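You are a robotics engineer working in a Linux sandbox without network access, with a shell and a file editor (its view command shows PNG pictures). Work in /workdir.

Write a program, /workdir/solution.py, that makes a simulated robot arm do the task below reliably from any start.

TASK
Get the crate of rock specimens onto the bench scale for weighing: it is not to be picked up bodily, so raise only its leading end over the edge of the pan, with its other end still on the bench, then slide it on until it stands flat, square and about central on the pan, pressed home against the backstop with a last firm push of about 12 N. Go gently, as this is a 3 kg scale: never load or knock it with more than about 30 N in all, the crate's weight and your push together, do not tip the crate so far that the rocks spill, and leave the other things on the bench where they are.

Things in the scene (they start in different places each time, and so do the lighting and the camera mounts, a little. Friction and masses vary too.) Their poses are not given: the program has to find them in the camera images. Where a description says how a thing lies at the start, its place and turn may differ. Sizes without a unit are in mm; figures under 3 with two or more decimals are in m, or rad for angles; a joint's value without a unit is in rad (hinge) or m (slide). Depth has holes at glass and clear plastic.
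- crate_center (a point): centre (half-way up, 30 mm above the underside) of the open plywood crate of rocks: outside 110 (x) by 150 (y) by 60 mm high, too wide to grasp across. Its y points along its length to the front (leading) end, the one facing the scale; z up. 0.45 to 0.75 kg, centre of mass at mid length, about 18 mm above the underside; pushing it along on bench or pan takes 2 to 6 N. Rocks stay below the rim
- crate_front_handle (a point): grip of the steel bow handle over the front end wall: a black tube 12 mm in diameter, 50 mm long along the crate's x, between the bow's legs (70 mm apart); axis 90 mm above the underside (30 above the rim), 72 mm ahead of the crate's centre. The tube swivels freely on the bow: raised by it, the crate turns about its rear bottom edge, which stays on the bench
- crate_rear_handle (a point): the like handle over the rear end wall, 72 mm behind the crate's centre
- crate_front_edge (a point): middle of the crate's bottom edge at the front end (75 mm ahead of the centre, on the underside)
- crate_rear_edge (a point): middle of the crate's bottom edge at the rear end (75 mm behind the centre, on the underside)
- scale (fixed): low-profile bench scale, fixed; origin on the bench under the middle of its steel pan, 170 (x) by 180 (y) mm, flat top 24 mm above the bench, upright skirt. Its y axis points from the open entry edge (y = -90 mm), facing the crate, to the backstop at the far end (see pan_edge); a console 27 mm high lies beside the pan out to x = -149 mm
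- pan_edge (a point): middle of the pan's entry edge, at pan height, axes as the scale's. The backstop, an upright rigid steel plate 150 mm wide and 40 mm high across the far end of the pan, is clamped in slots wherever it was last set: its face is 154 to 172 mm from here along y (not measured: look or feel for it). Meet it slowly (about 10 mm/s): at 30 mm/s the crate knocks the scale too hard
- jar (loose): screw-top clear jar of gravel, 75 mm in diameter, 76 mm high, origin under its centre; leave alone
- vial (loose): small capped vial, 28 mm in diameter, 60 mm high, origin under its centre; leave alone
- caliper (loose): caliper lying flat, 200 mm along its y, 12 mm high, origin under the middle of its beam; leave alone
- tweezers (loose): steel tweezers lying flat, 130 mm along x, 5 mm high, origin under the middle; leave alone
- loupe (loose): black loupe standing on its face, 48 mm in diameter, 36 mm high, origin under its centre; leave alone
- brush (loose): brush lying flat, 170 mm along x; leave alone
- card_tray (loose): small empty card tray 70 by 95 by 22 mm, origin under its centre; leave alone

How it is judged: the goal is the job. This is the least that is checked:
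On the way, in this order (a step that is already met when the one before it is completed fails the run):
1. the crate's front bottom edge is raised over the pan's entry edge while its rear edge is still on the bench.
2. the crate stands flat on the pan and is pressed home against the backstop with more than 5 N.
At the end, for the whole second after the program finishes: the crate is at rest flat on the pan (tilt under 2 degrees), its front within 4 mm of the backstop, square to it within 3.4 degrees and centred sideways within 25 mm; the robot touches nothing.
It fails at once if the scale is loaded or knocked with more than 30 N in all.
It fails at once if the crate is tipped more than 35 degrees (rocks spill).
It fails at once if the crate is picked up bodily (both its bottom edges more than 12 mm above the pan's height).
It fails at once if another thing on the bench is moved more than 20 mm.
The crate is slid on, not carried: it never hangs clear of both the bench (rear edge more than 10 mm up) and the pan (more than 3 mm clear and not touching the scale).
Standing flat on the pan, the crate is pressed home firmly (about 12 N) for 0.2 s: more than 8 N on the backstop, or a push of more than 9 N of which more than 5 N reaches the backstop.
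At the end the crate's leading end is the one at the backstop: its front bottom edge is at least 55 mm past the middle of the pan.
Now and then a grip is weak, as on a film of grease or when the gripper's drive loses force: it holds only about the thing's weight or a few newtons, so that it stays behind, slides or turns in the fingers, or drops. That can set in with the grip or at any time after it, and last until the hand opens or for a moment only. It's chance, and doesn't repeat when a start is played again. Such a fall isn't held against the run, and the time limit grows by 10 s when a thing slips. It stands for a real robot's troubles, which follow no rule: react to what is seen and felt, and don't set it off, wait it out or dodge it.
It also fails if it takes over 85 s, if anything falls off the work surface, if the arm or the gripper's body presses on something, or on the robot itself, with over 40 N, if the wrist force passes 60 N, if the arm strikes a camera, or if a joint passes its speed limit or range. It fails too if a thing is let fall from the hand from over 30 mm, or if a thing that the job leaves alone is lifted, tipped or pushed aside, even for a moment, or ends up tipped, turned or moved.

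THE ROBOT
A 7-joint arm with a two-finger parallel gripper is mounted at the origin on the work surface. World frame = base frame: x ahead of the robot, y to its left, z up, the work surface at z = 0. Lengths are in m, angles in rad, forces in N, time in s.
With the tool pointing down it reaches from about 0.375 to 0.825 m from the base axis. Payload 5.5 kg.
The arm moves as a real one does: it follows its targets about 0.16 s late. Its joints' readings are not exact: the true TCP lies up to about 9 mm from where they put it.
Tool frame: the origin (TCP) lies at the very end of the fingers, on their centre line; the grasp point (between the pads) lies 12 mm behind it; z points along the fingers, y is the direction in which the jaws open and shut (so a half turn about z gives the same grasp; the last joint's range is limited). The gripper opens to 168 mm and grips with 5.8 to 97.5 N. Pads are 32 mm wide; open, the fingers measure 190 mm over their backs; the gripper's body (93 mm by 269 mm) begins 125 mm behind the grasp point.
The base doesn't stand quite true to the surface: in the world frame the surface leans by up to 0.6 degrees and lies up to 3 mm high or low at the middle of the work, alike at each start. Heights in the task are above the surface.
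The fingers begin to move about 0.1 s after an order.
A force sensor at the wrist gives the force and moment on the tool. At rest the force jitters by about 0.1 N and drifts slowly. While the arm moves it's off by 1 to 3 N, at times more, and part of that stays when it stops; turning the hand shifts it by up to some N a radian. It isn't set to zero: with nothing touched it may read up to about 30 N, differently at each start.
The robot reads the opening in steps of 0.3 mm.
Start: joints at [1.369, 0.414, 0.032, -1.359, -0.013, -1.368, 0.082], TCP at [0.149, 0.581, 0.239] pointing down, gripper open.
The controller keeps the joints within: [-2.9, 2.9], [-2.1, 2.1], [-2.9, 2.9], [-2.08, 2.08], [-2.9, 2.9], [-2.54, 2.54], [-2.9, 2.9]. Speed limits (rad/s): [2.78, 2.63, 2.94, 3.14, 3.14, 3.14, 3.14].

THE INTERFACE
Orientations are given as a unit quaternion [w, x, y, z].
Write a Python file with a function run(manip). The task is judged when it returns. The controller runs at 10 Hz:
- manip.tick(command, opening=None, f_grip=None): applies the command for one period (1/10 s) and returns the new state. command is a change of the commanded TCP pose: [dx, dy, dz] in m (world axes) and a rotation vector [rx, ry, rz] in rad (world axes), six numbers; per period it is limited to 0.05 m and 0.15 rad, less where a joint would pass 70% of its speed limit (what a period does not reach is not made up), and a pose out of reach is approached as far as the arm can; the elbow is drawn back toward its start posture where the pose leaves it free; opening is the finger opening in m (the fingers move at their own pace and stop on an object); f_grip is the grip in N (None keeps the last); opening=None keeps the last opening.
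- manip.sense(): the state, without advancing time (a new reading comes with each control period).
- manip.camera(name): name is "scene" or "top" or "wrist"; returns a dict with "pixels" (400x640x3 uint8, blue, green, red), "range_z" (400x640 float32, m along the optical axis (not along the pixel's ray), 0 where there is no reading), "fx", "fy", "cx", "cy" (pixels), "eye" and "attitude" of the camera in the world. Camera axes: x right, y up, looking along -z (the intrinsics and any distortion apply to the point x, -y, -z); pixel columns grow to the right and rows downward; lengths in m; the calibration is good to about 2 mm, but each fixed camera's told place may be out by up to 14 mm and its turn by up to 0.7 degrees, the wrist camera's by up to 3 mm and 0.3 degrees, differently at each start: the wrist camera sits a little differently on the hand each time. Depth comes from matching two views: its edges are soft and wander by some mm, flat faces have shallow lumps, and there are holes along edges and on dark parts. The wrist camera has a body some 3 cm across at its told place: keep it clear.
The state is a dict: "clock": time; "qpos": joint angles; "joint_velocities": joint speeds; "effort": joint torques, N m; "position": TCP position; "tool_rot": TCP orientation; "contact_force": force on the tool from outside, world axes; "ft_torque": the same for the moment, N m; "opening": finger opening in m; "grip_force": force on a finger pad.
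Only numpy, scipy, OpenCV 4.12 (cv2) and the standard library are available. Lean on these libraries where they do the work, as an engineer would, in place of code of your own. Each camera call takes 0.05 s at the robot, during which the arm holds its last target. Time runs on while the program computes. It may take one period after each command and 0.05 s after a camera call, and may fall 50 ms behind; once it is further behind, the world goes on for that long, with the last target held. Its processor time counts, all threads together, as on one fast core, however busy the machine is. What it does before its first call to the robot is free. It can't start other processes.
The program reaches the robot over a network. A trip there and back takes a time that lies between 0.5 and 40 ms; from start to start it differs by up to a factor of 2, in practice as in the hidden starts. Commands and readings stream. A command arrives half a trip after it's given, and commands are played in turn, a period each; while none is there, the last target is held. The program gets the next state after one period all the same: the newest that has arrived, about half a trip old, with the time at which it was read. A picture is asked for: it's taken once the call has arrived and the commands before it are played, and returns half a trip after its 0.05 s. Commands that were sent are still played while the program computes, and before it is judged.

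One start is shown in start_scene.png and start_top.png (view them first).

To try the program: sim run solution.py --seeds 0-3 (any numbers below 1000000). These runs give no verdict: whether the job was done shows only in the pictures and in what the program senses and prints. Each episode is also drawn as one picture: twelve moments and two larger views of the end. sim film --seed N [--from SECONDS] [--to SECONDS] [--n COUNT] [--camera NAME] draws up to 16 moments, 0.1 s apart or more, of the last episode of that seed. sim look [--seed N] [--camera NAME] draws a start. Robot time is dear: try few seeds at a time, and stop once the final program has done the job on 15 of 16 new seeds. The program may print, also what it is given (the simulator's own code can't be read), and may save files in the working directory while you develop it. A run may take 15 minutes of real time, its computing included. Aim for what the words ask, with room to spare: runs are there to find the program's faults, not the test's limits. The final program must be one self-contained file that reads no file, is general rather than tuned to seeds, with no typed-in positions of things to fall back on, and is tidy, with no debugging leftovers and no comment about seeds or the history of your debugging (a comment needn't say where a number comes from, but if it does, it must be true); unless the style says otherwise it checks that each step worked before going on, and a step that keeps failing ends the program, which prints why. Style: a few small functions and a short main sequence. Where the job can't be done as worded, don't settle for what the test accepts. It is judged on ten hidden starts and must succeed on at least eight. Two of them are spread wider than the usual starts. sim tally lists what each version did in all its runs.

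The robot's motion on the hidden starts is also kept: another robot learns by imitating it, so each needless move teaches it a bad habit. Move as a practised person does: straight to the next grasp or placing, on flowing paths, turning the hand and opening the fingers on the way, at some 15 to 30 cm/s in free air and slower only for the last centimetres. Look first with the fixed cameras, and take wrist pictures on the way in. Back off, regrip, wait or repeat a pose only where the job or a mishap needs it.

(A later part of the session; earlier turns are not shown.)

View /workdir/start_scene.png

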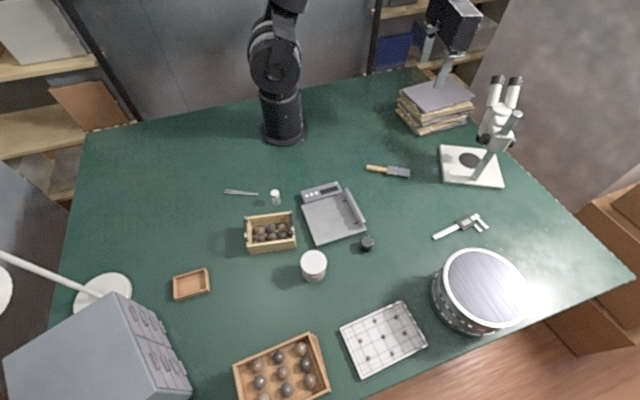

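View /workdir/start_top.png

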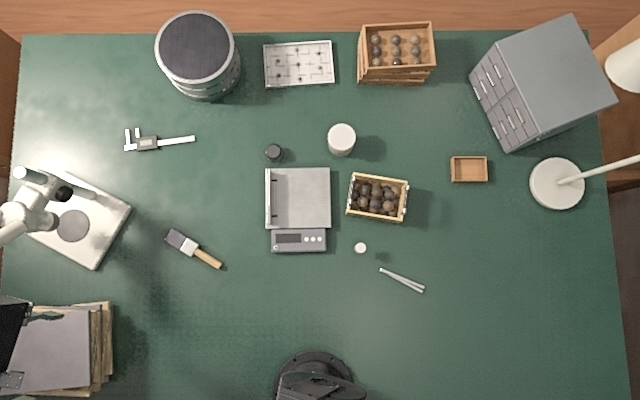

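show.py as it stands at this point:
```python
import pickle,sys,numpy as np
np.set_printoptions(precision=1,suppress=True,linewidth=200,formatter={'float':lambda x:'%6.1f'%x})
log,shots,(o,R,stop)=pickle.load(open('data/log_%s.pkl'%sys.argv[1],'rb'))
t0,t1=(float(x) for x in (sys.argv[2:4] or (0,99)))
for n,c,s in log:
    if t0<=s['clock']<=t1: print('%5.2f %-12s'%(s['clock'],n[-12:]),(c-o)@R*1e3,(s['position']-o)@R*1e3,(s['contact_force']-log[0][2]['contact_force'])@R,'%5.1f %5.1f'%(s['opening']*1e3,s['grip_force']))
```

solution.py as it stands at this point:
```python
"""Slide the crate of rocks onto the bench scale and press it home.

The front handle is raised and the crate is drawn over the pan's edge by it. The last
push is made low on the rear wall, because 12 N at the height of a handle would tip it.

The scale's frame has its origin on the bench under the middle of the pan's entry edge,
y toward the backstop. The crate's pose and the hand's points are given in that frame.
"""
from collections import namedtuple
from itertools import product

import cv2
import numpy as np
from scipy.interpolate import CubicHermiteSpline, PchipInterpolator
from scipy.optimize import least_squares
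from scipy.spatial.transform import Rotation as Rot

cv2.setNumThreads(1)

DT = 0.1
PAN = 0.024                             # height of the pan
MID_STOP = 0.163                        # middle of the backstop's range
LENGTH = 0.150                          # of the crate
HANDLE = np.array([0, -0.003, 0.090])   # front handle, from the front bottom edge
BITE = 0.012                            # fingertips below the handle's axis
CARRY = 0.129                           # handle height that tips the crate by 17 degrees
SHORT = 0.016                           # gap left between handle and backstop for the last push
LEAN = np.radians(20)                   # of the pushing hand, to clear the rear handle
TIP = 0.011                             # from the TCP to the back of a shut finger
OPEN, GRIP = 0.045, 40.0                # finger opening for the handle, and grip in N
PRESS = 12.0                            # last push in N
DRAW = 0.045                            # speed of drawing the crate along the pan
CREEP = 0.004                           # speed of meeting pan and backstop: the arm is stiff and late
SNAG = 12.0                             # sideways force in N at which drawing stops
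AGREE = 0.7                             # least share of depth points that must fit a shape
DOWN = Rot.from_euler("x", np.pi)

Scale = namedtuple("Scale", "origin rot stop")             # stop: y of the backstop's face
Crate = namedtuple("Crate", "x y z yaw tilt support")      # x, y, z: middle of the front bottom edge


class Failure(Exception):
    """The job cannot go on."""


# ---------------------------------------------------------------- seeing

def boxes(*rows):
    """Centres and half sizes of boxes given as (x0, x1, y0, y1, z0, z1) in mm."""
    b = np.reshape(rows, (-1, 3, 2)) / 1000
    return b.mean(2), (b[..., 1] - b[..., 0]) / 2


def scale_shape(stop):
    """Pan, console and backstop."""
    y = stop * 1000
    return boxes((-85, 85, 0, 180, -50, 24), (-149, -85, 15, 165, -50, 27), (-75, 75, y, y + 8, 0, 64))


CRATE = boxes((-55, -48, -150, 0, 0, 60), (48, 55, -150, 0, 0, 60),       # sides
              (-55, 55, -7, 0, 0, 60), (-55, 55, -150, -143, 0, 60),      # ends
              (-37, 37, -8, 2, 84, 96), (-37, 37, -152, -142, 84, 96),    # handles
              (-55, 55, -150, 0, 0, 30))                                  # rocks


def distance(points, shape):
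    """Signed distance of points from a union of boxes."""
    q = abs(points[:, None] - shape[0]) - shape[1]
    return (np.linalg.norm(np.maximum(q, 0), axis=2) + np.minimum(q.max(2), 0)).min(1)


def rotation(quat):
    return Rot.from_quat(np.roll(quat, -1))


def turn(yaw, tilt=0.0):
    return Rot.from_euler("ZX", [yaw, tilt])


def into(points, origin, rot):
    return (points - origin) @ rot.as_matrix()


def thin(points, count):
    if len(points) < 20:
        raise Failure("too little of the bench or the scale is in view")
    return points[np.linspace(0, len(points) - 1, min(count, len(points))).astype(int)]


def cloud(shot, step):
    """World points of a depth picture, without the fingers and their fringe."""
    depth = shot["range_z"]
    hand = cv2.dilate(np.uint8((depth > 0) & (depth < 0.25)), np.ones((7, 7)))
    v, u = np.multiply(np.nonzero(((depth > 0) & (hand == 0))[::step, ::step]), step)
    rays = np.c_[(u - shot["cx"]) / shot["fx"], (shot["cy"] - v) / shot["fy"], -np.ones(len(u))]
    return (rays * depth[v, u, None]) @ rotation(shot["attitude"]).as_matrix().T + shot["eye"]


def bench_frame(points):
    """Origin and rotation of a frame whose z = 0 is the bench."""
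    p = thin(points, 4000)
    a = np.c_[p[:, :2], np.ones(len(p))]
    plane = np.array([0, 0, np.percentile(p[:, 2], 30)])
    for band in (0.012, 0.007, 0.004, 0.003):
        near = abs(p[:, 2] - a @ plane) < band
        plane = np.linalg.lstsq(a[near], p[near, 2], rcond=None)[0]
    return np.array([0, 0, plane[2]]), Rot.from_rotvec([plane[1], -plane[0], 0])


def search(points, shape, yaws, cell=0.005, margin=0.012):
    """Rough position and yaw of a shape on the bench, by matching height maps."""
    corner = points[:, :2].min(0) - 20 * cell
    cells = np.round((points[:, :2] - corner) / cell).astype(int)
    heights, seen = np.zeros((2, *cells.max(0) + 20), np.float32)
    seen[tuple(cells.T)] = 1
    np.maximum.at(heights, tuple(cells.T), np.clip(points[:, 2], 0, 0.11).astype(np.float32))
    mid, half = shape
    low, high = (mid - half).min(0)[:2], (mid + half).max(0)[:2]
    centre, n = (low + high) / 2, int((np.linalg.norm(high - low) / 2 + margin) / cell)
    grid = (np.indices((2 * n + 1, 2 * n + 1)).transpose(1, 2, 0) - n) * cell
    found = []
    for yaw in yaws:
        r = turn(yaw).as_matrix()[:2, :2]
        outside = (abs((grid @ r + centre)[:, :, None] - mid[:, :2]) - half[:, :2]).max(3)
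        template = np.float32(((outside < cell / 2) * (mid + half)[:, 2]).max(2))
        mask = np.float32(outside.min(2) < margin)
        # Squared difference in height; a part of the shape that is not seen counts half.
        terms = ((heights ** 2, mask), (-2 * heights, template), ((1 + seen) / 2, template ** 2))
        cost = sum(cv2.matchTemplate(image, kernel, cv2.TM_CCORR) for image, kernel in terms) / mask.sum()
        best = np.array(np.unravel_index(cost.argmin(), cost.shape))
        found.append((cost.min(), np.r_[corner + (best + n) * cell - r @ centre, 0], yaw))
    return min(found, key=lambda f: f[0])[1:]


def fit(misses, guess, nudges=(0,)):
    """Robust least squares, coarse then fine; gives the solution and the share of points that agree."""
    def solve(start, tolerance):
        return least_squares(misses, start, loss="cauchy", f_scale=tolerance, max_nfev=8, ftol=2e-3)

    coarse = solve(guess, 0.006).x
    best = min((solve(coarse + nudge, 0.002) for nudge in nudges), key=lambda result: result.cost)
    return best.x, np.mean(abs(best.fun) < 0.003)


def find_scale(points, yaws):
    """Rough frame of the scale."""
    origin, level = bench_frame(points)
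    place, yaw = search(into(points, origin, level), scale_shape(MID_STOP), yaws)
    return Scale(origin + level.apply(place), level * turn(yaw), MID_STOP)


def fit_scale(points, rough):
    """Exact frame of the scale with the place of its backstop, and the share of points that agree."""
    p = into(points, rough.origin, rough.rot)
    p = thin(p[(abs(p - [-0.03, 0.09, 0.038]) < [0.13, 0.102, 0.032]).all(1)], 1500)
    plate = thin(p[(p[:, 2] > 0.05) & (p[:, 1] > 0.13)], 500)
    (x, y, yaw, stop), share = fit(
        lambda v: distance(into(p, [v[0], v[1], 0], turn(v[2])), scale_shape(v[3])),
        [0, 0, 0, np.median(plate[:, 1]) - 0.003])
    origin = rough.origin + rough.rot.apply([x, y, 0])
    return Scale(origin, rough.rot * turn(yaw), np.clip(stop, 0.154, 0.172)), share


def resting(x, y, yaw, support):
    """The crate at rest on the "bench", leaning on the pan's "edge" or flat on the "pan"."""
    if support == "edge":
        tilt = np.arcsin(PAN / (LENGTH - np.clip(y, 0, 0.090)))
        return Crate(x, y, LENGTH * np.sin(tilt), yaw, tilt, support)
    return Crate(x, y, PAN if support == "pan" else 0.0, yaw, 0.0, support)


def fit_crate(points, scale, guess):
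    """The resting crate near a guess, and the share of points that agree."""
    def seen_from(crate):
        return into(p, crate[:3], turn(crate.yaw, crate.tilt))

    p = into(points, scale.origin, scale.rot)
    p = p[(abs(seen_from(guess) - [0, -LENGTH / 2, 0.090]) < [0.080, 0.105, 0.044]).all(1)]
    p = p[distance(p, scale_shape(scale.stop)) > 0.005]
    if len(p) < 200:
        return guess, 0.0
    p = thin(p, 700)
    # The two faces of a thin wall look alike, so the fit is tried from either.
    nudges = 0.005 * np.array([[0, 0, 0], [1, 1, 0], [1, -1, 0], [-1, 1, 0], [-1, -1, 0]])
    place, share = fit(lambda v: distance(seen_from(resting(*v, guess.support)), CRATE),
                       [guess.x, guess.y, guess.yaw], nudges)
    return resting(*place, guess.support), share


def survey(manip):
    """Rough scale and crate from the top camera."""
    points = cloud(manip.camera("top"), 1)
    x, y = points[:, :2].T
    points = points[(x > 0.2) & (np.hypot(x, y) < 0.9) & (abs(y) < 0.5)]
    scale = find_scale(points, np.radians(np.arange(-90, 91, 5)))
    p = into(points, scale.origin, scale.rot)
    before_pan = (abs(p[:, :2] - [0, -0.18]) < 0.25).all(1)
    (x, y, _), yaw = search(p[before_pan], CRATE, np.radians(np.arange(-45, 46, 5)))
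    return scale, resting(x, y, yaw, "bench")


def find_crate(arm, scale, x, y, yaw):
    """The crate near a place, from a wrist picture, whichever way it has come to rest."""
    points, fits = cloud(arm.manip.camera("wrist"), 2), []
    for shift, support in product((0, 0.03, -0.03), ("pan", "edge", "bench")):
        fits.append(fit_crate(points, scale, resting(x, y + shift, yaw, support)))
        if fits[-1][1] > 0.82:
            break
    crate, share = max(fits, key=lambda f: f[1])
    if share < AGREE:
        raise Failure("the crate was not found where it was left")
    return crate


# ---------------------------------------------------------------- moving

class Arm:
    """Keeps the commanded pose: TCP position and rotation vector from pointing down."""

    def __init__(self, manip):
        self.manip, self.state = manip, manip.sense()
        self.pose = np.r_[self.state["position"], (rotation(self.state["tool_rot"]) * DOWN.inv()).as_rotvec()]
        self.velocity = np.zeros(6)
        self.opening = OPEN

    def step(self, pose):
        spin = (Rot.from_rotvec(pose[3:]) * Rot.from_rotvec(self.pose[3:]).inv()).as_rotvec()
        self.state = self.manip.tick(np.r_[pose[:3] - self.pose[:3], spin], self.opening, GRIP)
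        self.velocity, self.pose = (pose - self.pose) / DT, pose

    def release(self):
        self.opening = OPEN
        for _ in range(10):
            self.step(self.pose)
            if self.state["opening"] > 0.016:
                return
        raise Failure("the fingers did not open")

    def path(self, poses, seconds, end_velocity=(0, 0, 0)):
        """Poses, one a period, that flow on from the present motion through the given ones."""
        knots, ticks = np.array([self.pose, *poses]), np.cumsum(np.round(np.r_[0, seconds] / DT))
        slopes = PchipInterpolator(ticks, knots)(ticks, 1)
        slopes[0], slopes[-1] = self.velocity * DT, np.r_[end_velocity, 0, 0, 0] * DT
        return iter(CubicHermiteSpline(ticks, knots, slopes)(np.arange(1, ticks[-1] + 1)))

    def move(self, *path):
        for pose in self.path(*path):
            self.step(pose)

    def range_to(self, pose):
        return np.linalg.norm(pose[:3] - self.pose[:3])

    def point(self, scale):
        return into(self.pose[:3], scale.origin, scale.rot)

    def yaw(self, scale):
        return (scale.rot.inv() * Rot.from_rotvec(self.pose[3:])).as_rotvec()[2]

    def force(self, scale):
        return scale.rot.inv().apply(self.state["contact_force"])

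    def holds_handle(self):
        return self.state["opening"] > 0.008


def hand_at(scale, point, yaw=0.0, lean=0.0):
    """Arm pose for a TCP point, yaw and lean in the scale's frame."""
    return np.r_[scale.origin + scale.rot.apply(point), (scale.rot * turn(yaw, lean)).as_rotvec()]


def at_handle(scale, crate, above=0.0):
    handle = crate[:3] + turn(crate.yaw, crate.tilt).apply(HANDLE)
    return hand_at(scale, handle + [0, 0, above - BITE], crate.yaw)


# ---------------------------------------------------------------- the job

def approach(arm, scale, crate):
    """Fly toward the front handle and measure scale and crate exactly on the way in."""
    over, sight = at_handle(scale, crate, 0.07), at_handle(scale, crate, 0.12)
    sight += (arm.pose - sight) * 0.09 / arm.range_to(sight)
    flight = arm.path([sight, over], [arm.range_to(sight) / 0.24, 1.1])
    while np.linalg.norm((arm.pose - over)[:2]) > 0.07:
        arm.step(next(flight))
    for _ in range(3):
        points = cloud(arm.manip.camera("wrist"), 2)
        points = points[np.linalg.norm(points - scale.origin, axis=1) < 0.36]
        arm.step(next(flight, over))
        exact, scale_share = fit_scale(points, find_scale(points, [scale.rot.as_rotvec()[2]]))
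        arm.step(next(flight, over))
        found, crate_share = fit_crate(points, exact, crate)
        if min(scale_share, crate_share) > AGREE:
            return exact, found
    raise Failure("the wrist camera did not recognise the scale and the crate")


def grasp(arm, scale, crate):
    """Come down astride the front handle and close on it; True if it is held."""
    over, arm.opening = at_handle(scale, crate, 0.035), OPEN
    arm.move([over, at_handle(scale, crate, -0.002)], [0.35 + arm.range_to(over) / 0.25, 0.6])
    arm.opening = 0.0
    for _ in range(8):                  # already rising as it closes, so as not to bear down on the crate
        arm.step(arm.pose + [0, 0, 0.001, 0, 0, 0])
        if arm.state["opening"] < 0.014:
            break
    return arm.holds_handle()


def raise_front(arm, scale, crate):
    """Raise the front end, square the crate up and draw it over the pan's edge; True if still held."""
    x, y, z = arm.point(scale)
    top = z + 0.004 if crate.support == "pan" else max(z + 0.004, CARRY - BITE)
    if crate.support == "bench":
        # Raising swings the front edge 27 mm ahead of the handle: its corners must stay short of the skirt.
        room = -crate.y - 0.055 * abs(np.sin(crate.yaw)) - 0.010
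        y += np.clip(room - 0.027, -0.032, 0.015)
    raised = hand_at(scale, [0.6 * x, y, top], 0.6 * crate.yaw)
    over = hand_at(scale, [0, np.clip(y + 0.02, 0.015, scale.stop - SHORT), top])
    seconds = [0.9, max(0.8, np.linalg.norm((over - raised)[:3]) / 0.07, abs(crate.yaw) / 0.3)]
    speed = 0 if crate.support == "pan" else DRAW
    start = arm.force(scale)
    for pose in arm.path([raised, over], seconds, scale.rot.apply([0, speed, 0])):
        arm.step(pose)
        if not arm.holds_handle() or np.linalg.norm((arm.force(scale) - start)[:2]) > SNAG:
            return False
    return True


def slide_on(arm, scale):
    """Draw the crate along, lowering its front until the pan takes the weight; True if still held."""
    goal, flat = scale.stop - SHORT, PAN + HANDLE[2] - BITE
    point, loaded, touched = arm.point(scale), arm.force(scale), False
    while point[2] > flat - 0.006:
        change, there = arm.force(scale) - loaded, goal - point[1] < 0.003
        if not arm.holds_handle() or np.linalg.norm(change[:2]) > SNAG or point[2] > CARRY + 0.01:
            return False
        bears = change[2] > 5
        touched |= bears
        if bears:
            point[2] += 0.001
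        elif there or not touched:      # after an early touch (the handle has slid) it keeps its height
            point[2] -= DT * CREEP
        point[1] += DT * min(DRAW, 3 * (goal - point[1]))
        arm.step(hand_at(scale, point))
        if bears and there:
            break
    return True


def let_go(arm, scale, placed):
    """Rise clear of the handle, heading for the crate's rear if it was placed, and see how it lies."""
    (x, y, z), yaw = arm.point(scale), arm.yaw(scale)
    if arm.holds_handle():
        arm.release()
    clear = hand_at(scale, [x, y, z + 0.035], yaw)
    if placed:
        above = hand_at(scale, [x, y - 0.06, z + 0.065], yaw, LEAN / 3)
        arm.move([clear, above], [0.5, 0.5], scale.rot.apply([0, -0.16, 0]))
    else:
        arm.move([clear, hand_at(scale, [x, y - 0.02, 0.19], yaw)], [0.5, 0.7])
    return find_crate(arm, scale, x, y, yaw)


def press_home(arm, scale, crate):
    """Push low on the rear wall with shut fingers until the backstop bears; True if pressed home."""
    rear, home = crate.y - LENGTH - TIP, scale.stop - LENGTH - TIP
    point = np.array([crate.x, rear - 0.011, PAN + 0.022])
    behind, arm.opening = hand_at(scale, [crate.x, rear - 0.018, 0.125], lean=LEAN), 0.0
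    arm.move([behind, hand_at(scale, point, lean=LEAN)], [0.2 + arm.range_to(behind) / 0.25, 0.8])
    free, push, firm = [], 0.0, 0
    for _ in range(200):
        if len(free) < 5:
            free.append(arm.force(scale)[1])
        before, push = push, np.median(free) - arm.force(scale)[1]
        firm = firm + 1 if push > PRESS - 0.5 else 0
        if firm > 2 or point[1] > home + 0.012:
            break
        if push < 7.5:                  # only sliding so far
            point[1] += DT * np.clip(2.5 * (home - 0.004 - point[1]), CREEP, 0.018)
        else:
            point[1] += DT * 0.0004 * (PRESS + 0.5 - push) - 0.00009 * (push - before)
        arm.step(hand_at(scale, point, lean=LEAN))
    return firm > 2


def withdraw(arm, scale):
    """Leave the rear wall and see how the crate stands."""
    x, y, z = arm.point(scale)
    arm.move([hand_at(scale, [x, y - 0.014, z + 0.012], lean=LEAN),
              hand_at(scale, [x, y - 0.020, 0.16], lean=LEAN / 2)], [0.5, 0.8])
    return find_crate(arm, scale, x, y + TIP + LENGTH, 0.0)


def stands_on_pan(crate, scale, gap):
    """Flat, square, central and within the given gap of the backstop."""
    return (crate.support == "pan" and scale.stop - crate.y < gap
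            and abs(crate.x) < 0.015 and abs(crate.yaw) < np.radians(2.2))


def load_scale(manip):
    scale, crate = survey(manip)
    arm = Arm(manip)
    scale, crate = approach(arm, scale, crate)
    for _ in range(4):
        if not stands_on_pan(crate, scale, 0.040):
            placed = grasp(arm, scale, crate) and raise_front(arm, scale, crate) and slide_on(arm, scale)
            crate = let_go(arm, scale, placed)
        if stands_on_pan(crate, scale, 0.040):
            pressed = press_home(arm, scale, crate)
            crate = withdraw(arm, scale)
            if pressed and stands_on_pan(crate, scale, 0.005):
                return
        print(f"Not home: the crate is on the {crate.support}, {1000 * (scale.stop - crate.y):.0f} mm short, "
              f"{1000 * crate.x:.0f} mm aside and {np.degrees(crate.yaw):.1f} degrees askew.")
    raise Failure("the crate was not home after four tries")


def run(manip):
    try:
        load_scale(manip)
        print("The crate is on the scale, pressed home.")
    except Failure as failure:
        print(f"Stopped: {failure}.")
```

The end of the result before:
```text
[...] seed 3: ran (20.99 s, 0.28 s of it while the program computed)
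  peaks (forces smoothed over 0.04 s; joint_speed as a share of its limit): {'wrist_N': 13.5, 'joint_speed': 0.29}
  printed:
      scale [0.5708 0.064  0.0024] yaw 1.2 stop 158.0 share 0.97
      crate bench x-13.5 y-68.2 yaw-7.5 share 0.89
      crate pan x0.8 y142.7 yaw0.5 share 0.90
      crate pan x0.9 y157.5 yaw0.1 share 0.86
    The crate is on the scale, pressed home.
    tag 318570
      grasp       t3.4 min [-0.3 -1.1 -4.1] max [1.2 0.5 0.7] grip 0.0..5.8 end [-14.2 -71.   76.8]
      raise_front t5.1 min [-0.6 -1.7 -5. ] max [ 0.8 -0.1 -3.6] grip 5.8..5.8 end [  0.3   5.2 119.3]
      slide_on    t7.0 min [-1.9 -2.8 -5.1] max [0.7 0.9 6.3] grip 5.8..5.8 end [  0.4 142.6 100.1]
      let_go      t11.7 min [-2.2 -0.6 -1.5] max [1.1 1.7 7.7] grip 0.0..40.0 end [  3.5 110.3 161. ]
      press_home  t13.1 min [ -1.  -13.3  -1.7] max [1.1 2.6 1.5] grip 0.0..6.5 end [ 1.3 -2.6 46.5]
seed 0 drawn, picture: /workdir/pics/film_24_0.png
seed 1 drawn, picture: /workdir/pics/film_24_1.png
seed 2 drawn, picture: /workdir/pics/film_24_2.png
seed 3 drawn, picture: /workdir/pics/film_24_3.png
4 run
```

```bash
cd /workdir; python3 show.py 287115 6.9 12; echo; python3 show.py 315374 6.6 7.9;echo; python3 show.py 305426 11.2 16.6
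```

```text
 6.91 raise_front  [  -0.7   -5.1  117.0] [  -2.2  -19.1  117.7] [  -3.7   -0.2   -4.1]  11.2  40.0
 7.01 raise_front  [  -0.3    2.8  117.0] [  -1.3  -10.5  117.7] [  -3.7   -0.2   -3.8]  11.2  40.0
 7.11 raise_front  [  -0.1    9.6  117.0] [  -0.7   -2.3  117.7] [  -3.5    0.7   -3.5]  11.2  40.0
 7.21 raise_front  [  -0.0   15.0  117.0] [  -0.2    5.3  117.7] [  -3.7    2.1   -1.3]  13.2   0.8
 7.31 slide_on     [  -0.0   19.5  116.6] [   0.2   11.1  117.8] [  -4.1   -2.3    0.7]  13.4   1.4
 7.41 slide_on     [  -0.0   24.0  116.2] [   0.4   15.6  117.8] [  -3.6   -2.8    1.8]   9.8  38.0
 7.51 slide_on     [  -0.0   28.5  115.8] [   0.3   20.3  117.3] [  -3.3   -2.6    1.7]   9.8  38.0
 7.61 slide_on     [  -0.0   33.0  115.4] [   0.2   25.1  116.7] [  -3.3   -1.9    1.1]   9.8  38.0
 7.71 slide_on     [  -0.0   37.5  115.0] [   0.2   29.8  116.2] [  -3.1   -1.8    1.6]   9.8  38.0
 7.81 slide_on     [  -0.0   42.0  114.6] [   0.1   34.5  115.8] [  -3.3   -1.4    1.6]   9.8  38.0
 7.91 slide_on     [  -0.0   46.5  114.2] [   0.1   39.1  115.4] [  -3.5   -1.6    1.2]   9.8  38.0
 8.01 slide_on     [  -0.0   51.0  113.8] [   0.1   43.6  115.0] [  -3.4   -1.1    0.9]   9.8  37.9
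 8.11 slide_on     [  -0.0   55.5  113.4] [   0.1   48.2  114.6] [  -3.2   -1.1    0.8]   9.8  37.9
 8.21 slide_on     [  -0.0   60.0  113.0] [   0.3   52.3  114.4] [  -3.4   -2.1    5.7]   9.8  38.8
 8.31 slide_on     [  -0.0   64.5  114.0] [   0.6   56.5  114.4] [  -3.4   -2.9    8.5]   9.8  39.2
 8.41 slide_on     [  -0.0   69.0  115.0] [   0.5   61.2  114.5] [  -3.0   -1.5    2.2]   9.8  38.1
 8.51 slide_on     [  -0.0   73.5  115.0] [   0.5   66.3  114.7] [  -3.3   -0.8   -0.9]   9.8  37.6
 8.61 slide_on     [  -0.0   78.0  115.0] [   0.8   70.9  115.1] [  -3.3   -0.3   -1.3]   9.8  37.6
 8.71 slide_on     [  -0.0   82.5  115.0] [   0.8   75.3  115.4] [  -3.2   -0.9   -1.4]   9.8  37.5
 8.81 slide_on     [  -0.0   87.0  115.0] [   0.7   79.7  115.4] [  -3.1   -0.9   -1.4]   9.8  37.5
 8.91 slide_on     [  -0.0   91.5  115.0] [   0.6   84.2  115.4] [  -3.8   -0.9   -2.1]   9.8  37.5
 9.01 slide_on     [  -0.0   96.0  115.0] [   0.5   88.6  115.4] [  -3.3   -0.7   -2.3]   9.8  37.5
 9.11 slide_on     [  -0.0  100.5  115.0] [   0.4   93.1  115.5] [  -3.6   -1.0   -2.0]   9.8  37.5
 9.21 slide_on     [  -0.0  105.0  115.0] [   0.3   97.6  115.5] [  -3.2   -0.5   -1.7]   9.8  37.4
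 9.31 slide_on     [  -0.0  109.5  115.0] [   0.3  102.1  115.5] [  -3.2   -0.3   -2.4]   9.8  37.5
 9.41 slide_on     [  -0.0  114.0  115.0] [   0.2  106.6  115.5] [  -3.3   -0.2   -2.7]   9.8  37.5
 9.51 slide_on     [  -0.0  118.5  115.0] [   0.2  111.1  115.5] [  -3.4   -0.4   -2.4]   9.8  37.5
 9.61 slide_on     [  -0.0  123.0  115.0] [   0.2  115.6  115.5] [  -3.4   -0.3   -2.4]   9.8  37.4
 9.71 slide_on     [  -0.0  127.5  115.0] [   0.2  120.1  115.5] [  -3.1   -0.2   -2.4]   9.8  37.4
 9.81 slide_on     [  -0.0  132.0  115.0] [   0.2  124.6  115.5] [  -3.2   -0.7   -2.3]   9.8  37.4
 9.91 slide_on     [  -0.0  136.1  115.0] [   0.2  129.1  115.5] [  -3.5   -0.3   -2.9]   9.8  37.4
10.01 slide_on     [  -0.0  139.0  115.0] [   0.2  133.4  115.5] [  -3.1   -0.2   -2.8]   9.8  37.3
10.11 slide_on     [  -0.0  141.0  115.0] [   0.2  137.1  115.4] [  -3.3   -0.1   -2.6]   9.8  37.3
10.21 slide_on     [  -0.0  142.5  115.0] [   0.2  139.8  115.4] [  -3.0   -0.3   -2.9]   9.8  37.3
10.31 slide_on     [  -0.0  143.4  115.0] [   0.1  141.5  115.4] [  -3.0   -0.3   -3.1]   9.8  37.3
10.41 slide_on     [  -0.0  144.1  114.6] [   0.1  142.7  115.4] [  -3.2   -0.4   -3.0]   9.8  37.3
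10.51 slide_on     [  -0.0  144.6  114.2] [   0.1  143.6  115.4] [  -2.9   -0.2   -3.0]   9.8  37.3
10.61 slide_on     [  -0.0  145.0  113.8] [   0.1  144.3  115.4] [  -2.9   -0.2   -3.3]   9.8  37.3
10.71 slide_on     [  -0.0  145.2  113.4] [   0.1  144.8  115.4] [  -3.1   -0.3   -3.2]   9.8  37.3
10.81 slide_on     [  -0.0  145.4  113.0] [   0.1  145.1  115.4] [  -3.2   -0.3   -3.1]   9.8  37.3
10.91 slide_on     [  -0.0  145.5  112.6] [   0.0  145.4  115.3] [  -2.7   -0.1   -2.9]   9.8  37.4
11.01 slide_on     [  -0.0  145.6  112.2] [  -0.2  145.6  115.0] [  -3.3    0.1   -3.0]   9.8  37.4
11.11 slide_on     [  -0.0  145.6  111.8] [  -0.1  145.7  114.7] [  -6.0    1.2   14.4]   9.8  40.1
11.21 slide_on     [  -0.0  145.7  112.8] [  -0.1  145.7  114.7] [  -7.1    1.2   19.5]   9.8  40.9
11.31 let_go       [  -0.0  145.7  112.8] [  -0.1  145.7  114.7] [  -7.2    1.2   19.2]   9.8  40.9
11.41 let_go       [  -0.0  145.7  112.8] [   0.2  145.8  114.5] [  -3.1    0.4   -0.4]  18.8   0.0
11.51 let_go       [  -0.0  145.7  115.4] [   0.2  146.0  114.3] [  -3.0    0.1    0.1]  38.1   0.0
11.61 let_go       [  -0.0  145.7  122.0] [   0.2  146.2  114.3] [  -3.1    0.2    0.3]  44.2   0.0
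11.71 let_go       [  -0.0  145.7  130.8] [  -1.8  146.1  115.1] [  -3.8   -0.1   -1.4]  44.8   0.0
11.81 let_go       [  -0.0  145.7  140.0] [  -2.2  146.2  121.6] [  -3.4    0.4   -0.7]  45.1   0.0
11.91 let_go       [  -0.0  145.7  147.8] [  -0.5  146.7  132.1] [  -3.3    0.7    0.7]  45.1   0.0

 6.62 raise_front  [   5.5  -31.0  117.0] [   8.9  -42.2  118.3] [   4.2   -5.1   -4.9]  11.2  40.0
 6.72 raise_front  [   4.3  -23.1  117.0] [   8.2  -38.2  118.6] [   5.3   -5.7   -4.4]  11.2  40.0
 6.82 raise_front  [   3.0  -14.5  117.0] [   5.6  -30.6  118.1] [   4.6   -5.3   -5.0]  11.2  40.0
 6.92 raise_front  [   1.9   -5.8  117.0] [   3.2  -21.5  117.8] [   3.8   -4.7   -4.4]  11.2  40.0
 7.02 raise_front  [   0.9    2.3  117.0] [   1.7  -12.0  117.8] [   4.0   -2.1   -1.4]  12.9   1.0
 7.12 raise_front  [   0.2    9.5  117.0] [   1.4   -3.3  118.0] [   4.2   -3.6    0.6]  13.4   0.0
 7.22 raise_front  [  -0.0   15.0  117.0] [   1.1    2.9  118.4] [   4.2   -9.1   10.4]   6.4   5.7
 7.32 let_go       [  -0.2   18.5  119.7] [   1.0    9.3  118.8] [   5.6   -8.0    8.9]   0.8   4.8
 7.42 let_go       [  -0.2   19.0  126.4] [   1.1   14.9  119.5] [   2.6   -6.7    5.7]   0.6   2.8
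 7.52 let_go       [  -0.1   17.7  135.2] [  -0.3   18.5  121.4] [   4.5   -3.3   -0.8]   0.6   0.0
 7.62 let_go       [  -0.0   15.9  144.4] [  -2.1   19.6  127.5] [   4.0   -4.0   -0.9]   0.6   0.0
 7.72 let_go       [  -0.0   15.0  152.0] [  -0.7   19.9  137.2] [   4.4   -3.3    0.1]   0.6   0.0
 7.82 let_go       [  -0.0   13.9  158.6] [   0.3   18.1  146.5] [   4.6   -3.9    0.5]   0.6   0.0

11.29 slide_on     [  -0.0  143.1  100.2] [   1.0  144.0  102.1] [  -2.2   -0.9   -2.8]  11.2  40.0
11.39 slide_on     [  -0.0  143.1   99.8] [   1.2  144.2  101.9] [  -2.3   -0.5   -2.5]  11.2  40.0
11.49 slide_on     [  -0.0  143.1   99.4] [   1.0  144.2  101.2] [  -1.7   -0.0   -2.3]  11.2  40.0
11.59 slide_on     [  -0.0  143.1   99.0] [   0.8  144.2  100.7] [  -1.7    0.1    7.2]  11.2  40.0
11.69 slide_on     [  -0.0  143.1  100.0] [   0.8  144.2  100.7] [  -2.5   -0.7    8.1]  11.2  40.0
11.79 let_go       [  -0.0  143.1  100.0] [   0.8  144.2  100.7] [  -2.5   -0.5    8.1]  11.2  40.0
11.89 let_go       [  -0.0  143.1  100.0] [   0.7  144.1  100.6] [  -1.2   -0.7    0.2]  20.2   0.0
11.99 let_go       [   0.0  143.1  102.6] [   0.7  144.1  100.6] [  -1.2   -0.8    0.4]  39.2   0.0
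12.09 let_go       [   0.0  143.1  109.2] [   0.7  144.1  100.6] [  -0.9   -0.8    0.4]  44.2   0.0
12.19 let_go       [   0.0  143.2  118.0] [  -2.1  142.8  101.6] [  -1.4   -1.3   -0.9]  44.8   0.0
12.29 let_go       [   0.0  143.2  127.2] [  -2.2  142.4  108.7] [  -1.1   -1.1   -0.6]  45.1   0.0
12.39 let_go       [  -0.0  143.1  135.0] [  -0.5  142.9  119.6] [  -1.2   -0.5    0.5]  45.1   0.0
12.49 let_go       [  -0.0  139.4  142.3] [   0.8  143.4  129.8] [  -0.7   -1.4    0.5]  45.1   0.0
12.59 let_go       [  -0.0  129.6  150.2] [   0.0  145.0  137.4] [  -1.3    0.6   -0.0]  45.1   0.0
12.69 let_go       [  -0.0  115.7  157.6] [  -0.3  141.7  145.1] [  -1.4    1.0    0.6]  45.1   0.0
12.79 let_go       [  -0.0   99.6  162.9] [   1.4  129.7  153.9] [  -0.9    0.7    1.0]  45.1   0.0
12.89 let_go       [  -0.0   83.1  165.0] [   2.3  112.6  161.3] [  -1.7   -0.3    0.4]  45.1   0.0
13.12 grasp        [   0.1   76.0  165.1] [   3.0   84.3  168.0] [  -1.1   -1.6    1.0]  45.1   0.0
13.22 grasp        [   0.3   83.5  162.0] [   1.4   81.6  166.7] [  -1.2   -2.3   -0.1]  45.1   0.0
13.32 grasp        [   0.7   99.7  156.6] [   1.2   80.4  166.0] [  -0.9   -2.7    1.0]  45.1   0.0
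13.43 grasp        [   1.0  118.6  149.9] [   0.1   84.7  162.0] [  -1.6   -3.9    0.5]  45.1   0.0
13.53 grasp        [   1.3  134.4  143.1] [  -0.1  100.9  155.9] [  -0.8   -0.9    0.4]  45.1   0.0
13.62 grasp        [   1.4  141.0  137.0] [  -0.2  120.2  148.8] [  -0.8   -0.4    1.1]  45.1   0.0
13.72 grasp        [   1.5  141.0  130.5] [  -1.8  134.0  141.5] [  -1.3    1.3   -0.0]  45.1   0.0
13.82 grasp        [   1.5  141.0  122.7] [  -1.8  139.6  135.0] [  -1.8   -0.3   -0.1]  45.1   0.0
13.93 grasp        [   1.5  141.0  114.5] [   2.2  141.0  130.0] [  -0.3   -0.7    1.3]  45.1   0.0
14.03 grasp        [   1.4  141.0  107.2] [   2.7  141.1  122.5] [  -1.3   -1.1    0.8]  45.1   0.0
14.12 grasp        [   1.4  141.0  102.0] [   1.9  141.0  114.0] [  -0.9   -0.8    0.2]  45.1   0.0
14.22 grasp        [   1.4  141.0  100.0] [   1.2  141.7  106.8] [  -1.5   -0.6   -0.3]  45.1   0.0
14.32 grasp        [   1.4  141.0  101.0] [   1.0  141.7  102.5] [  -1.0   -0.3   -0.3]  45.1   0.0
14.43 grasp        [   1.4  141.0  102.0] [   1.2  141.3  101.4] [  -1.0   -0.9    0.3]  36.1   0.0
14.53 grasp        [   1.4  141.0  103.0] [   1.3  141.3  101.5] [  -3.6   14.0   -0.3]  16.0   3.3
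14.62 grasp        [   1.5  141.0  104.0] [   1.3  141.1  101.5] [  -1.4   -0.8   -2.4]  11.2  40.0
14.72 raise_front  [   1.5  141.0  104.9] [   1.3  141.1  101.5] [  -1.1   -0.2   -2.4]  11.2  40.0
14.82 raise_front  [   1.4  141.0  105.7] [   0.9  140.8  101.7] [  -0.9   -0.7   -3.1]  11.2  40.0
14.93 raise_front  [   1.4  141.0  106.4] [   0.7  140.3  103.1] [  -1.5   -1.5   -3.9]  11.2  40.0
15.03 raise_front  [   1.3  140.9  106.9] [   1.3  140.3  105.1] [  -1.6   -1.8   -3.7]  11.2  40.0
15.12 raise_front  [   1.2  140.9  107.3] [   1.6  140.5  106.5] [  -1.4   -1.5   -3.6]  11.2  40.0
15.22 raise_front  [   1.1  140.9  107.6] [   1.6  140.9  107.3] [  -0.8   -1.5   -3.8]  11.2  40.0
15.32 raise_front  [   1.0  141.0  107.8] [   1.5  141.0  107.8] [  -0.7   -1.1   -3.5]  11.2  40.0
15.43 raise_front  [   1.0  141.0  108.0] [   1.4  141.2  108.1] [  -0.2   -1.0   -3.5]  11.2  40.0
15.53 raise_front  [   0.9  141.0  108.0] [   1.2  141.2  108.3] [  -0.5   -1.0   -3.3]  11.2  40.0
15.62 raise_front  [   0.8  141.1  108.0] [   1.1  141.3  108.5] [  -0.5   -0.9   -3.4]  11.2  40.0
15.72 raise_front  [   0.7  141.3  108.0] [   1.0  141.3  108.6] [  -0.4   -1.2   -3.6]  11.2  40.0
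15.82 raise_front  [   0.5  141.7  108.0] [   0.9  141.5  108.7] [  -0.6   -0.9   -3.6]  11.2  40.0
15.93 raise_front  [   0.4  142.1  108.0] [   0.8  141.7  108.9] [  -0.5   -1.0   -3.5]  11.2  40.0
16.02 raise_front  [   0.2  142.5  108.0] [   0.7  142.1  109.1] [  -0.6   -1.4   -3.4]  11.2  40.0
16.12 raise_front  [   0.1  142.8  108.0] [   0.6  142.5  109.3] [  -0.7   -1.3   -3.8]  11.2  40.0
16.23 raise_front  [   0.0  143.0  108.0] [   0.6  143.0  109.5] [  -0.5   -1.6   -3.7]  11.2  40.0
16.32 raise_front  [  -0.0  143.1  108.0] [   0.5  143.3  109.6] [  -0.4   -1.3   -3.8]  11.2  40.0
16.43 slide_on     [  -0.0  143.1  107.6] [   0.5  143.5  109.7] [  -0.4   -1.2   -3.9]  11.2  40.0
16.52 slide_on     [  -0.0  143.1  107.2] [   0.5  143.5  109.7] [  -0.3   -1.2   -3.9]  11.2  40.0
```

```bash
cd /workdir; cat solution.py > exp.py; cat >> exp.py <<'E'

def run(manip):
    global GRIP
    scale, crate = survey(manip); arm = Arm(manip)
    scale, crate = approach(arm, scale, crate)
    arm.move([at_handle(scale, crate,.035), at_handle(scale, crate,.004)],[.8,.8])
    for _ in range(4): arm.step(arm.pose)
    b=arm.force(scale); GRIP=6.0; arm.opening=0
    for _ in range(5): arm.step(arm.pose)
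    out=[]
    for _ in range(14):
        arm.step(arm.pose-[0,0,.0005,0,0,0]); out.append(round(float((arm.force(scale)-b)[2]),1))
    print(out)
E
sim run exp.py --seeds 1-3 | grep -v drawn
```

```text
seed 1: ran (8.81 s, 0.13 s of it while the program computed)
  peaks (forces smoothed over 0.04 s; joint_speed as a share of its limit): {'wrist_N': 11.33, 'joint_speed': 0.23}
  printed:
    [-0.1, 4.8, 10.0, 10.5, 10.9, 10.6, 10.7, 10.9, 11.3, 11.0, 10.5, 10.3, 11.0, 11.3]
seed 2: ran (8.67 s)
  peaks (forces smoothed over 0.04 s; joint_speed as a share of its limit): {'wrist_N': 12.9, 'joint_speed': 0.22}
  printed:
    [0.9, 5.9, 10.1, 10.8, 10.9, 11.5, 10.8, 11.4, 11.5, 10.7, 11.1, 11.9, 11.3, 10.7]
seed 3: ran (8.44 s, 0.07 s of it while the program computed)
  peaks (forces smoothed over 0.04 s; joint_speed as a share of its limit): {'wrist_N': 11.22, 'joint_speed': 0.21}
  printed:
    [1.2, 6.8, 10.8, 11.5, 11.4, 9.3, 12.1, 10.1, 12.4, 11.9, 11.9, 10.3, 9.5, 8.8]
3 run
```

```bash
cd /workdir; python3 - <<'E'
s=open('solution.py').read()
s=s.replace('''OPEN, GRIP = 0.045, 40.0                # finger opening for the handle, and grip in N
''','''OPEN = 0.045                            # finger opening for the handle
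FIRM, LIGHT = 40.0, 6.5                 # grips in N: one to steer the crate, one that slides at about 12 N
''').replace('''CREEP = 0.004                           # speed of meeting pan and backstop: the arm is stiff and late
''','''LOWER, CREEP = 0.005, 0.004             # speeds of meeting pan and backstop: the arm is stiff and late
''')
s=s.replace("        self.opening = OPEN\n\n    def step","        self.opening, self.grip = OPEN, FIRM\n\n    def step").replace("self.opening, GRIP)","self.opening, self.grip)")
s=s.replace('''    def release(self):
        self.opening = OPEN
''','''    def release(self):
        self.opening = OPEN
''')
s=s.replace('''    arm.opening = 0.0
    for _ in range(8):                  # already rising as it closes, so as not to bear down on the crate
        arm.step(arm.pose + [0, 0, 0.001, 0, 0, 0])
        if arm.state["opening"] < 0.014:
            break
''','''    # The fingers slow for the touch, and the hand is already rising so as not to bear down on the crate.
    for arm.opening in (0.020, 0.017, 0.013, 0.009, 0.0, 0.0):
        arm.step(arm.pose + [0, 0, 0.0006, 0, 0, 0])
''')
s=s.replace('''    point, loaded, touched = arm.point(scale), arm.force(scale), False
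    while point[2] > flat - 0.006:
        change, there = arm.force(scale) - loaded, goal - point[1] < 0.003
''','''    point, loaded, touched = arm.point(scale), arm.force(scale), False
    arm.grip = LIGHT                    # the handle then slides in the fingers before the scale is overloaded
    while point[2] > flat - 0.006:
        loaded[2] = min(loaded[2], arm.force(scale)[2])
        change, there = arm.force(scale) - loaded, goal - point[1] < 0.003
''').replace("point[2] -= DT * CREEP","point[2] -= DT * LOWER")
s=s.replace('''        arm.release()
''','''        arm.release()
    arm.grip = FIRM
''')
open('solution.py','w').write(s)
E
cat solution.py harness.py > dev.py; sim run dev.py --seeds 10-15 | grep -v drawn
```

```text
seed 10: ran (21.0 s, 0.28 s of it while the program computed)
  peaks (forces smoothed over 0.04 s; joint_speed as a share of its limit): {'wrist_N': 11.5, 'joint_speed': 0.28}
  printed:
      scale [ 0.5617 -0.0987 -0.0006] yaw -6.8 stop 166.8 share 0.97
      crate bench x-9.5 y-81.8 yaw7.4 share 0.89
      crate pan x-0.4 y151.9 yaw0.6 share 0.89
      crate pan x-0.0 y167.5 yaw-0.2 share 0.90
    The crate is on the scale, pressed home.
    tag 329663
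      grasp       t4.0 min [-0.5 -1.  -3.6] max [1.2 0.6 0.5] grip 0.0..40.0 end [ -8.8 -84.6  78.7]
      raise_front t5.9 min [-0.3 -1.4 -4.8] max [ 0.8 -0.4 -3.5] grip 40.0..40.0 end [ -0.4   5.3 117.5]
      slide_on    t8.0 min [-1.4 -3.3 -4.1] max [ 0.6 -0.3  8.2] grip 6.5..6.5 end [  0.3 149.3 101. ]
      let_go      t11.6 min [-0.8 -3.8 -1.5] max [1.  0.9 7.6] grip 0.0..6.5 end [  0.4 118.8 160. ]
      press_home  t12.9 min [ -2.1 -11.5  -1.2] max [1.2 2.6 1.5] grip 0.0..5.6 end [-0.4  4.9 46.5]
seed 11: ran (20.09 s, 0.29 s of it while the program computed)
  peaks (forces smoothed over 0.04 s; joint_speed as a share of its limit): {'wrist_N': 14.36, 'joint_speed': 0.36}
  printed:
      scale [0.5038 0.1041 0.0003] yaw -9.5 stop 166.7 share 0.97
      crate bench x-8.6 y-46.1 yaw-8.3 share 0.89
      crate pan x0.1 y148.8 yaw0.1 share 0.89
      crate pan x0.9 y166.9 yaw0.0 share 0.87
    The crate is on the scale, pressed home.
    tag 294783
      grasp       t3.0 min [-0.2 -2.8 -3.3] max [0.9 0.  1.6] grip 0.0..40.0 end [ -8.4 -48.7  78.4]
      raise_front t4.9 min [-0.5 -3.2 -4.4] max [ 0.7 -1.9 -3.3] grip 40.0..40.0 end [ -0.3   4.2 117.5]
      slide_on    t6.7 min [-0.7 -5.9 -4.8] max [ 0.8 -2.1 10.8] grip 6.5..6.5 end [  0.3 149.1 101.2]
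      let_go      t10.3 min [-0.3 -4.7 -0.5] max [ 1.1 -0.3  5.3] grip 0.0..6.5 end [ -1.7 120.8 161.2]
      press_home  t11.6 min [ -0.1 -16.5  -0.6] max [1.3 0.5 4.9] grip 0.0..6.7 end [ 0.6  7.8 46.5]
seed 12: ran (20.27 s, 0.16 s of it while the program computed)
  peaks (forces smoothed over 0.04 s; joint_speed as a share of its limit): {'wrist_N': 13.47, 'joint_speed': 0.29}
  printed:
      scale [0.5868 0.0608 0.0034] yaw -6.5 stop 155.1 share 0.98
      crate bench x3.4 y-76.0 yaw-8.8 share 0.88
      crate pan x0.2 y139.6 yaw0.1 share 0.89
      crate pan x1.6 y154.5 yaw-0.4 share 0.89
    The crate is on the scale, pressed home.
    tag 306407
      grasp       t3.4 min [-0.5 -0.9 -2.9] max [0.9 0.6 0.6] grip 0.0..40.0 end [  3.3 -78.8  78.6]
      raise_front t5.2 min [-0.6 -1.9 -4.3] max [ 0.7 -0.3 -2.7] grip 40.0..40.0 end [  0.8   5.3 119.5]
      slide_on    t7.2 min [-3.3 -2.4 -3.4] max [ 0.5 -0.2  9. ] grip 6.5..6.5 end [  0.1 138.9 100.4]
      let_go      t11.0 min [-2.8 -2.8 -1. ] max [0.2 2.  9. ] grip 0.0..6.5 end [  1.  107.1 160.7]
      press_home  t12.3 min [ -1.7 -13.2  -1.2] max [0.7 2.3 3.2] grip 0.0..6.4 end [ 0.3 -5.7 46.4]
seed 13: ran (20.23 s, 0.12 s of it while the program computed)
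  peaks (forces smoothed over 0.04 s; joint_speed as a share of its limit): {'wrist_N': 15.5, 'joint_speed': 0.35}
  printed:
      scale [0.5055 0.0542 0.0029] yaw -4.9 stop 164.9 share 0.97
      crate bench x-9.8 y-45.6 yaw-11.2 share 0.86
      crate pan x-0.4 y145.7 yaw0.1 share 0.89
      crate pan x-0.5 y164.4 yaw0.0 share 0.85
    The crate is on the scale, pressed home.
    tag 327122
      grasp       t3.2 min [-0.8 -2.1 -1.8] max [0.7 0.  1.7] grip 0.0..40.0 end [ -9.6 -48.3  78.5]
      raise_front t5.1 min [-0.8 -3.1 -2.7] max [ 0.5 -1.2 -1.4] grip 40.0..40.0 end [  0.4   4.2 119.2]
      slide_on    t6.9 min [-2.4 -5.2 -2.5] max [ 0.2 -1.9 11.9] grip 6.5..6.5 end [ -0.3 147.1 101.1]
      let_go      t10.5 min [-1.  -4.5  0.1] max [ 0.6 -0.1  6.3] grip 0.0..6.5 end [  1.7 121.9 161.7]
      press_home  t11.7 min [ -1.3 -16.9   0.2] max [0.6 0.4 6.3] grip 0.0..7.1 end [-0.2  6.2 46.5]
seed 14: ran (20.53 s, 0.33 s of it while the program computed)
  peaks (forces smoothed over 0.04 s; joint_speed as a share of its limit): {'wrist_N': 14.51, 'joint_speed': 0.31}
  printed:
      scale [0.5306 0.072  0.0014] yaw 6.8 stop 168.6 share 0.97
      crate bench x1.7 y-61.6 yaw5.1 share 0.88
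      crate pan x1.0 y150.9 yaw0.1 share 0.92
      crate pan x1.2 y168.8 yaw-0.4 share 0.88
    The crate is on the scale, pressed home.
    tag 322141
      grasp       t3.3 min [-0.6 -2.7 -3. ] max [1.1 0.  2.4] grip 0.0..40.0 end [  2.5 -64.6  78.5]
      raise_front t5.2 min [-0.8 -3.3 -4.7] max [ 0.7 -2.2 -3. ] grip 40.0..40.0 end [ -0.8   4.7 117.6]
      slide_on    t7.0 min [-2.9 -5.6 -4.3] max [ 0.3 -1.9 10.2] grip 6.5..6.5 end [  0.3 151.3 100.5]
      let_go      t10.7 min [-1.3 -4.8 -0.1] max [0.3 0.2 4.6] grip 0.0..6.5 end [  2.2 123.2 160.7]
      press_home  t12.1 min [ -1.6 -15.4   0. ] max [0.8 1.  5.2] grip 0.0..6.9 end [ 1.3  9.  46.5]
seed 15: ran (20.32 s, 0.3 s of it while the program computed)
  peaks (forces smoothed over 0.04 s; joint_speed as a share of its limit): {'wrist_N': 11.92, 'joint_speed': 0.29}
  printed:
      scale [ 0.5343 -0.0838  0.0018] yaw -9.0 stop 167.8 share 0.98
      crate bench x8.8 y-80.8 yaw-3.2 share 0.90
      crate pan x1.8 y153.6 yaw0.1 share 0.89
      crate pan x1.7 y167.4 yaw-0.2 share 0.89
    The crate is on the scale, pressed home.
    tag 303988
      grasp       t3.9 min [-0.6 -0.8 -2.8] max [1.  0.6 1. ] grip 0.0..40.0 end [  9.  -83.6  78.7]
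      raise_front t5.8 min [-0.6 -1.  -3.4] max [ 0.7 -0.1 -2.4] grip 40.0..40.0 end [  0.3   5.4 117.6]
      slide_on    t7.9 min [-1.  -3.8 -3.3] max [ 0.7 -0.1 10.3] grip 6.5..6.5 end [  0.3 150.2 101.1]
      let_go      t11.5 min [-0.2 -2.2 -1.1] max [0.4 1.3 3.8] grip 0.0..6.5 end [  0.8 121.9 160.4]
      press_home  t12.9 min [ -1.8 -11.8  -1. ] max [0.9 2.6 2. ] grip 0.0..5.8 end [ 1.9  4.5 46.5]
6 run
```

```bash
cd /workdir; cat > clear.py <<'E'
from solution import *
import pickle,glob,sys
np.set_printoptions(precision=2,suppress=True,linewidth=200)
lim=np.array([2.9,2.1,2.9,2.08,2.9,2.54,2.9])
for f in sorted(glob.glob('data/log*')):
    log,shots,(o,R,stop)=pickle.load(open(f,'rb'))
    q=np.array([s['qpos'] for n,c,s in log]);r=np.array([np.hypot(*s['position'][:2]) for n,c,s in log]);i=abs(q[:,3]).argmax()
    p=(cloud(shots[1][2],1)-o)@R;p=p[(p[:,2]>.01)&(p[:,2]<.1)&(np.linalg.norm(p,axis=1)<.35)]
    p=p[distance(p,scale_shape(stop))>.02]
    P=[((s['position']-o)@R,(Rot.from_matrix(R).inv()*rotation(s['tool_rot'])*DOWN.inv()).as_rotvec()[2]) for n,c,s in log if n in('raise_front','slide_on')]
    B=boxes((-55,55,-150,3,-100,200))
    h,y=P[0];p=p[distance(into(p,h*[1,1,0],turn(y)),B)>.02] if 1 else p
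    # keep solid clusters only
    from scipy.spatial import cKDTree
    p=p[cKDTree(p).query_ball_point(p,.004,return_length=True)>14]
    d=[];sk=[]
    for h,y in P:
        t=np.arcsin(min(1,(h[2]+.012)/np.hypot(.147,.09)))-np.arctan2(.09,.147)
        fr=h*[1,1,0]+turn(y).apply([0,.09*np.sin(t),0])
        d.append(distance(into(p,fr,turn(y)),B).min())
        if fr[1]+.003+.055*abs(np.sin(y))>0 and not sk: sk.append(.15*np.sin(t))
    print(f[9:-4],'rmin %.3f q4 %.2f (%s r %.3f)'%(r.min(),q[i,3],log[i][0],r[i]),'margin',(lim-abs(q).max(0)),'clear0 %.0f min %.0f'%(d[0]*1e3,min(d)*1e3),'front height at skirt %.0f'%(sk[0]*1e3))
E
python3 clear.py
```

```text
287115 rmin 0.446 q4 -1.72 (approach r 0.447) margin [1.53 1.42 2.52 0.36 2.61 1.17 2.4 ] clear0 73 min 51 front height at skirt 45
291299 rmin 0.415 q4 -1.81 (withdraw r 0.522) margin [1.53 1.59 2.43 0.27 2.46 1.17 2.44] clear0 60 min 57 front height at skirt 45
294783 rmin 0.433 q4 -1.89 (withdraw r 0.518) margin [1.53 1.6  2.47 0.19 2.4  1.17 2.22] clear0 81 min 70 front height at skirt 47
303988 rmin 0.397 q4 -1.81 (approach r 0.397) margin [1.53 1.55 2.39 0.27 2.51 1.17 2.45] clear0 64 min 62 front height at skirt 45
305426 rmin 0.462 q4 -1.67 (approach r 0.463) margin [1.53 1.47 2.51 0.41 2.55 1.17 2.45] clear0 48 min 44 front height at skirt 44
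306407 rmin 0.459 q4 -1.70 (approach r 0.459) margin [1.53 1.53 2.5  0.38 2.51 1.17 2.38] clear0 82 min 63 front height at skirt 44
315374 rmin 0.443 q4 -1.72 (approach r 0.444) margin [1.53 1.51 2.49 0.36 2.54 1.17 2.51] clear0 62 min 58 front height at skirt 45
318570 rmin 0.450 q4 -1.70 (approach r 0.451) margin [1.53 1.53 2.5  0.38 2.53 1.17 2.5 ] clear0 56 min 53 front height at skirt 44
322141 rmin 0.449 q4 -1.74 (withdraw r 0.537) margin [1.53 1.56 2.53 0.34 2.5  1.17 2.44] clear0 63 min 56 front height at skirt 45
327122 rmin 0.432 q4 -1.86 (withdraw r 0.509) margin [1.53 1.64 2.46 0.22 2.43 1.17 2.37] clear0 96 min 65 front height at skirt 45
329663 rmin 0.396 q4 -1.82 (approach r 0.397) margin [1.53 1.5  2.4  0.26 2.55 1.17 2.44] clear0 64 min 52 front height at skirt 45
```

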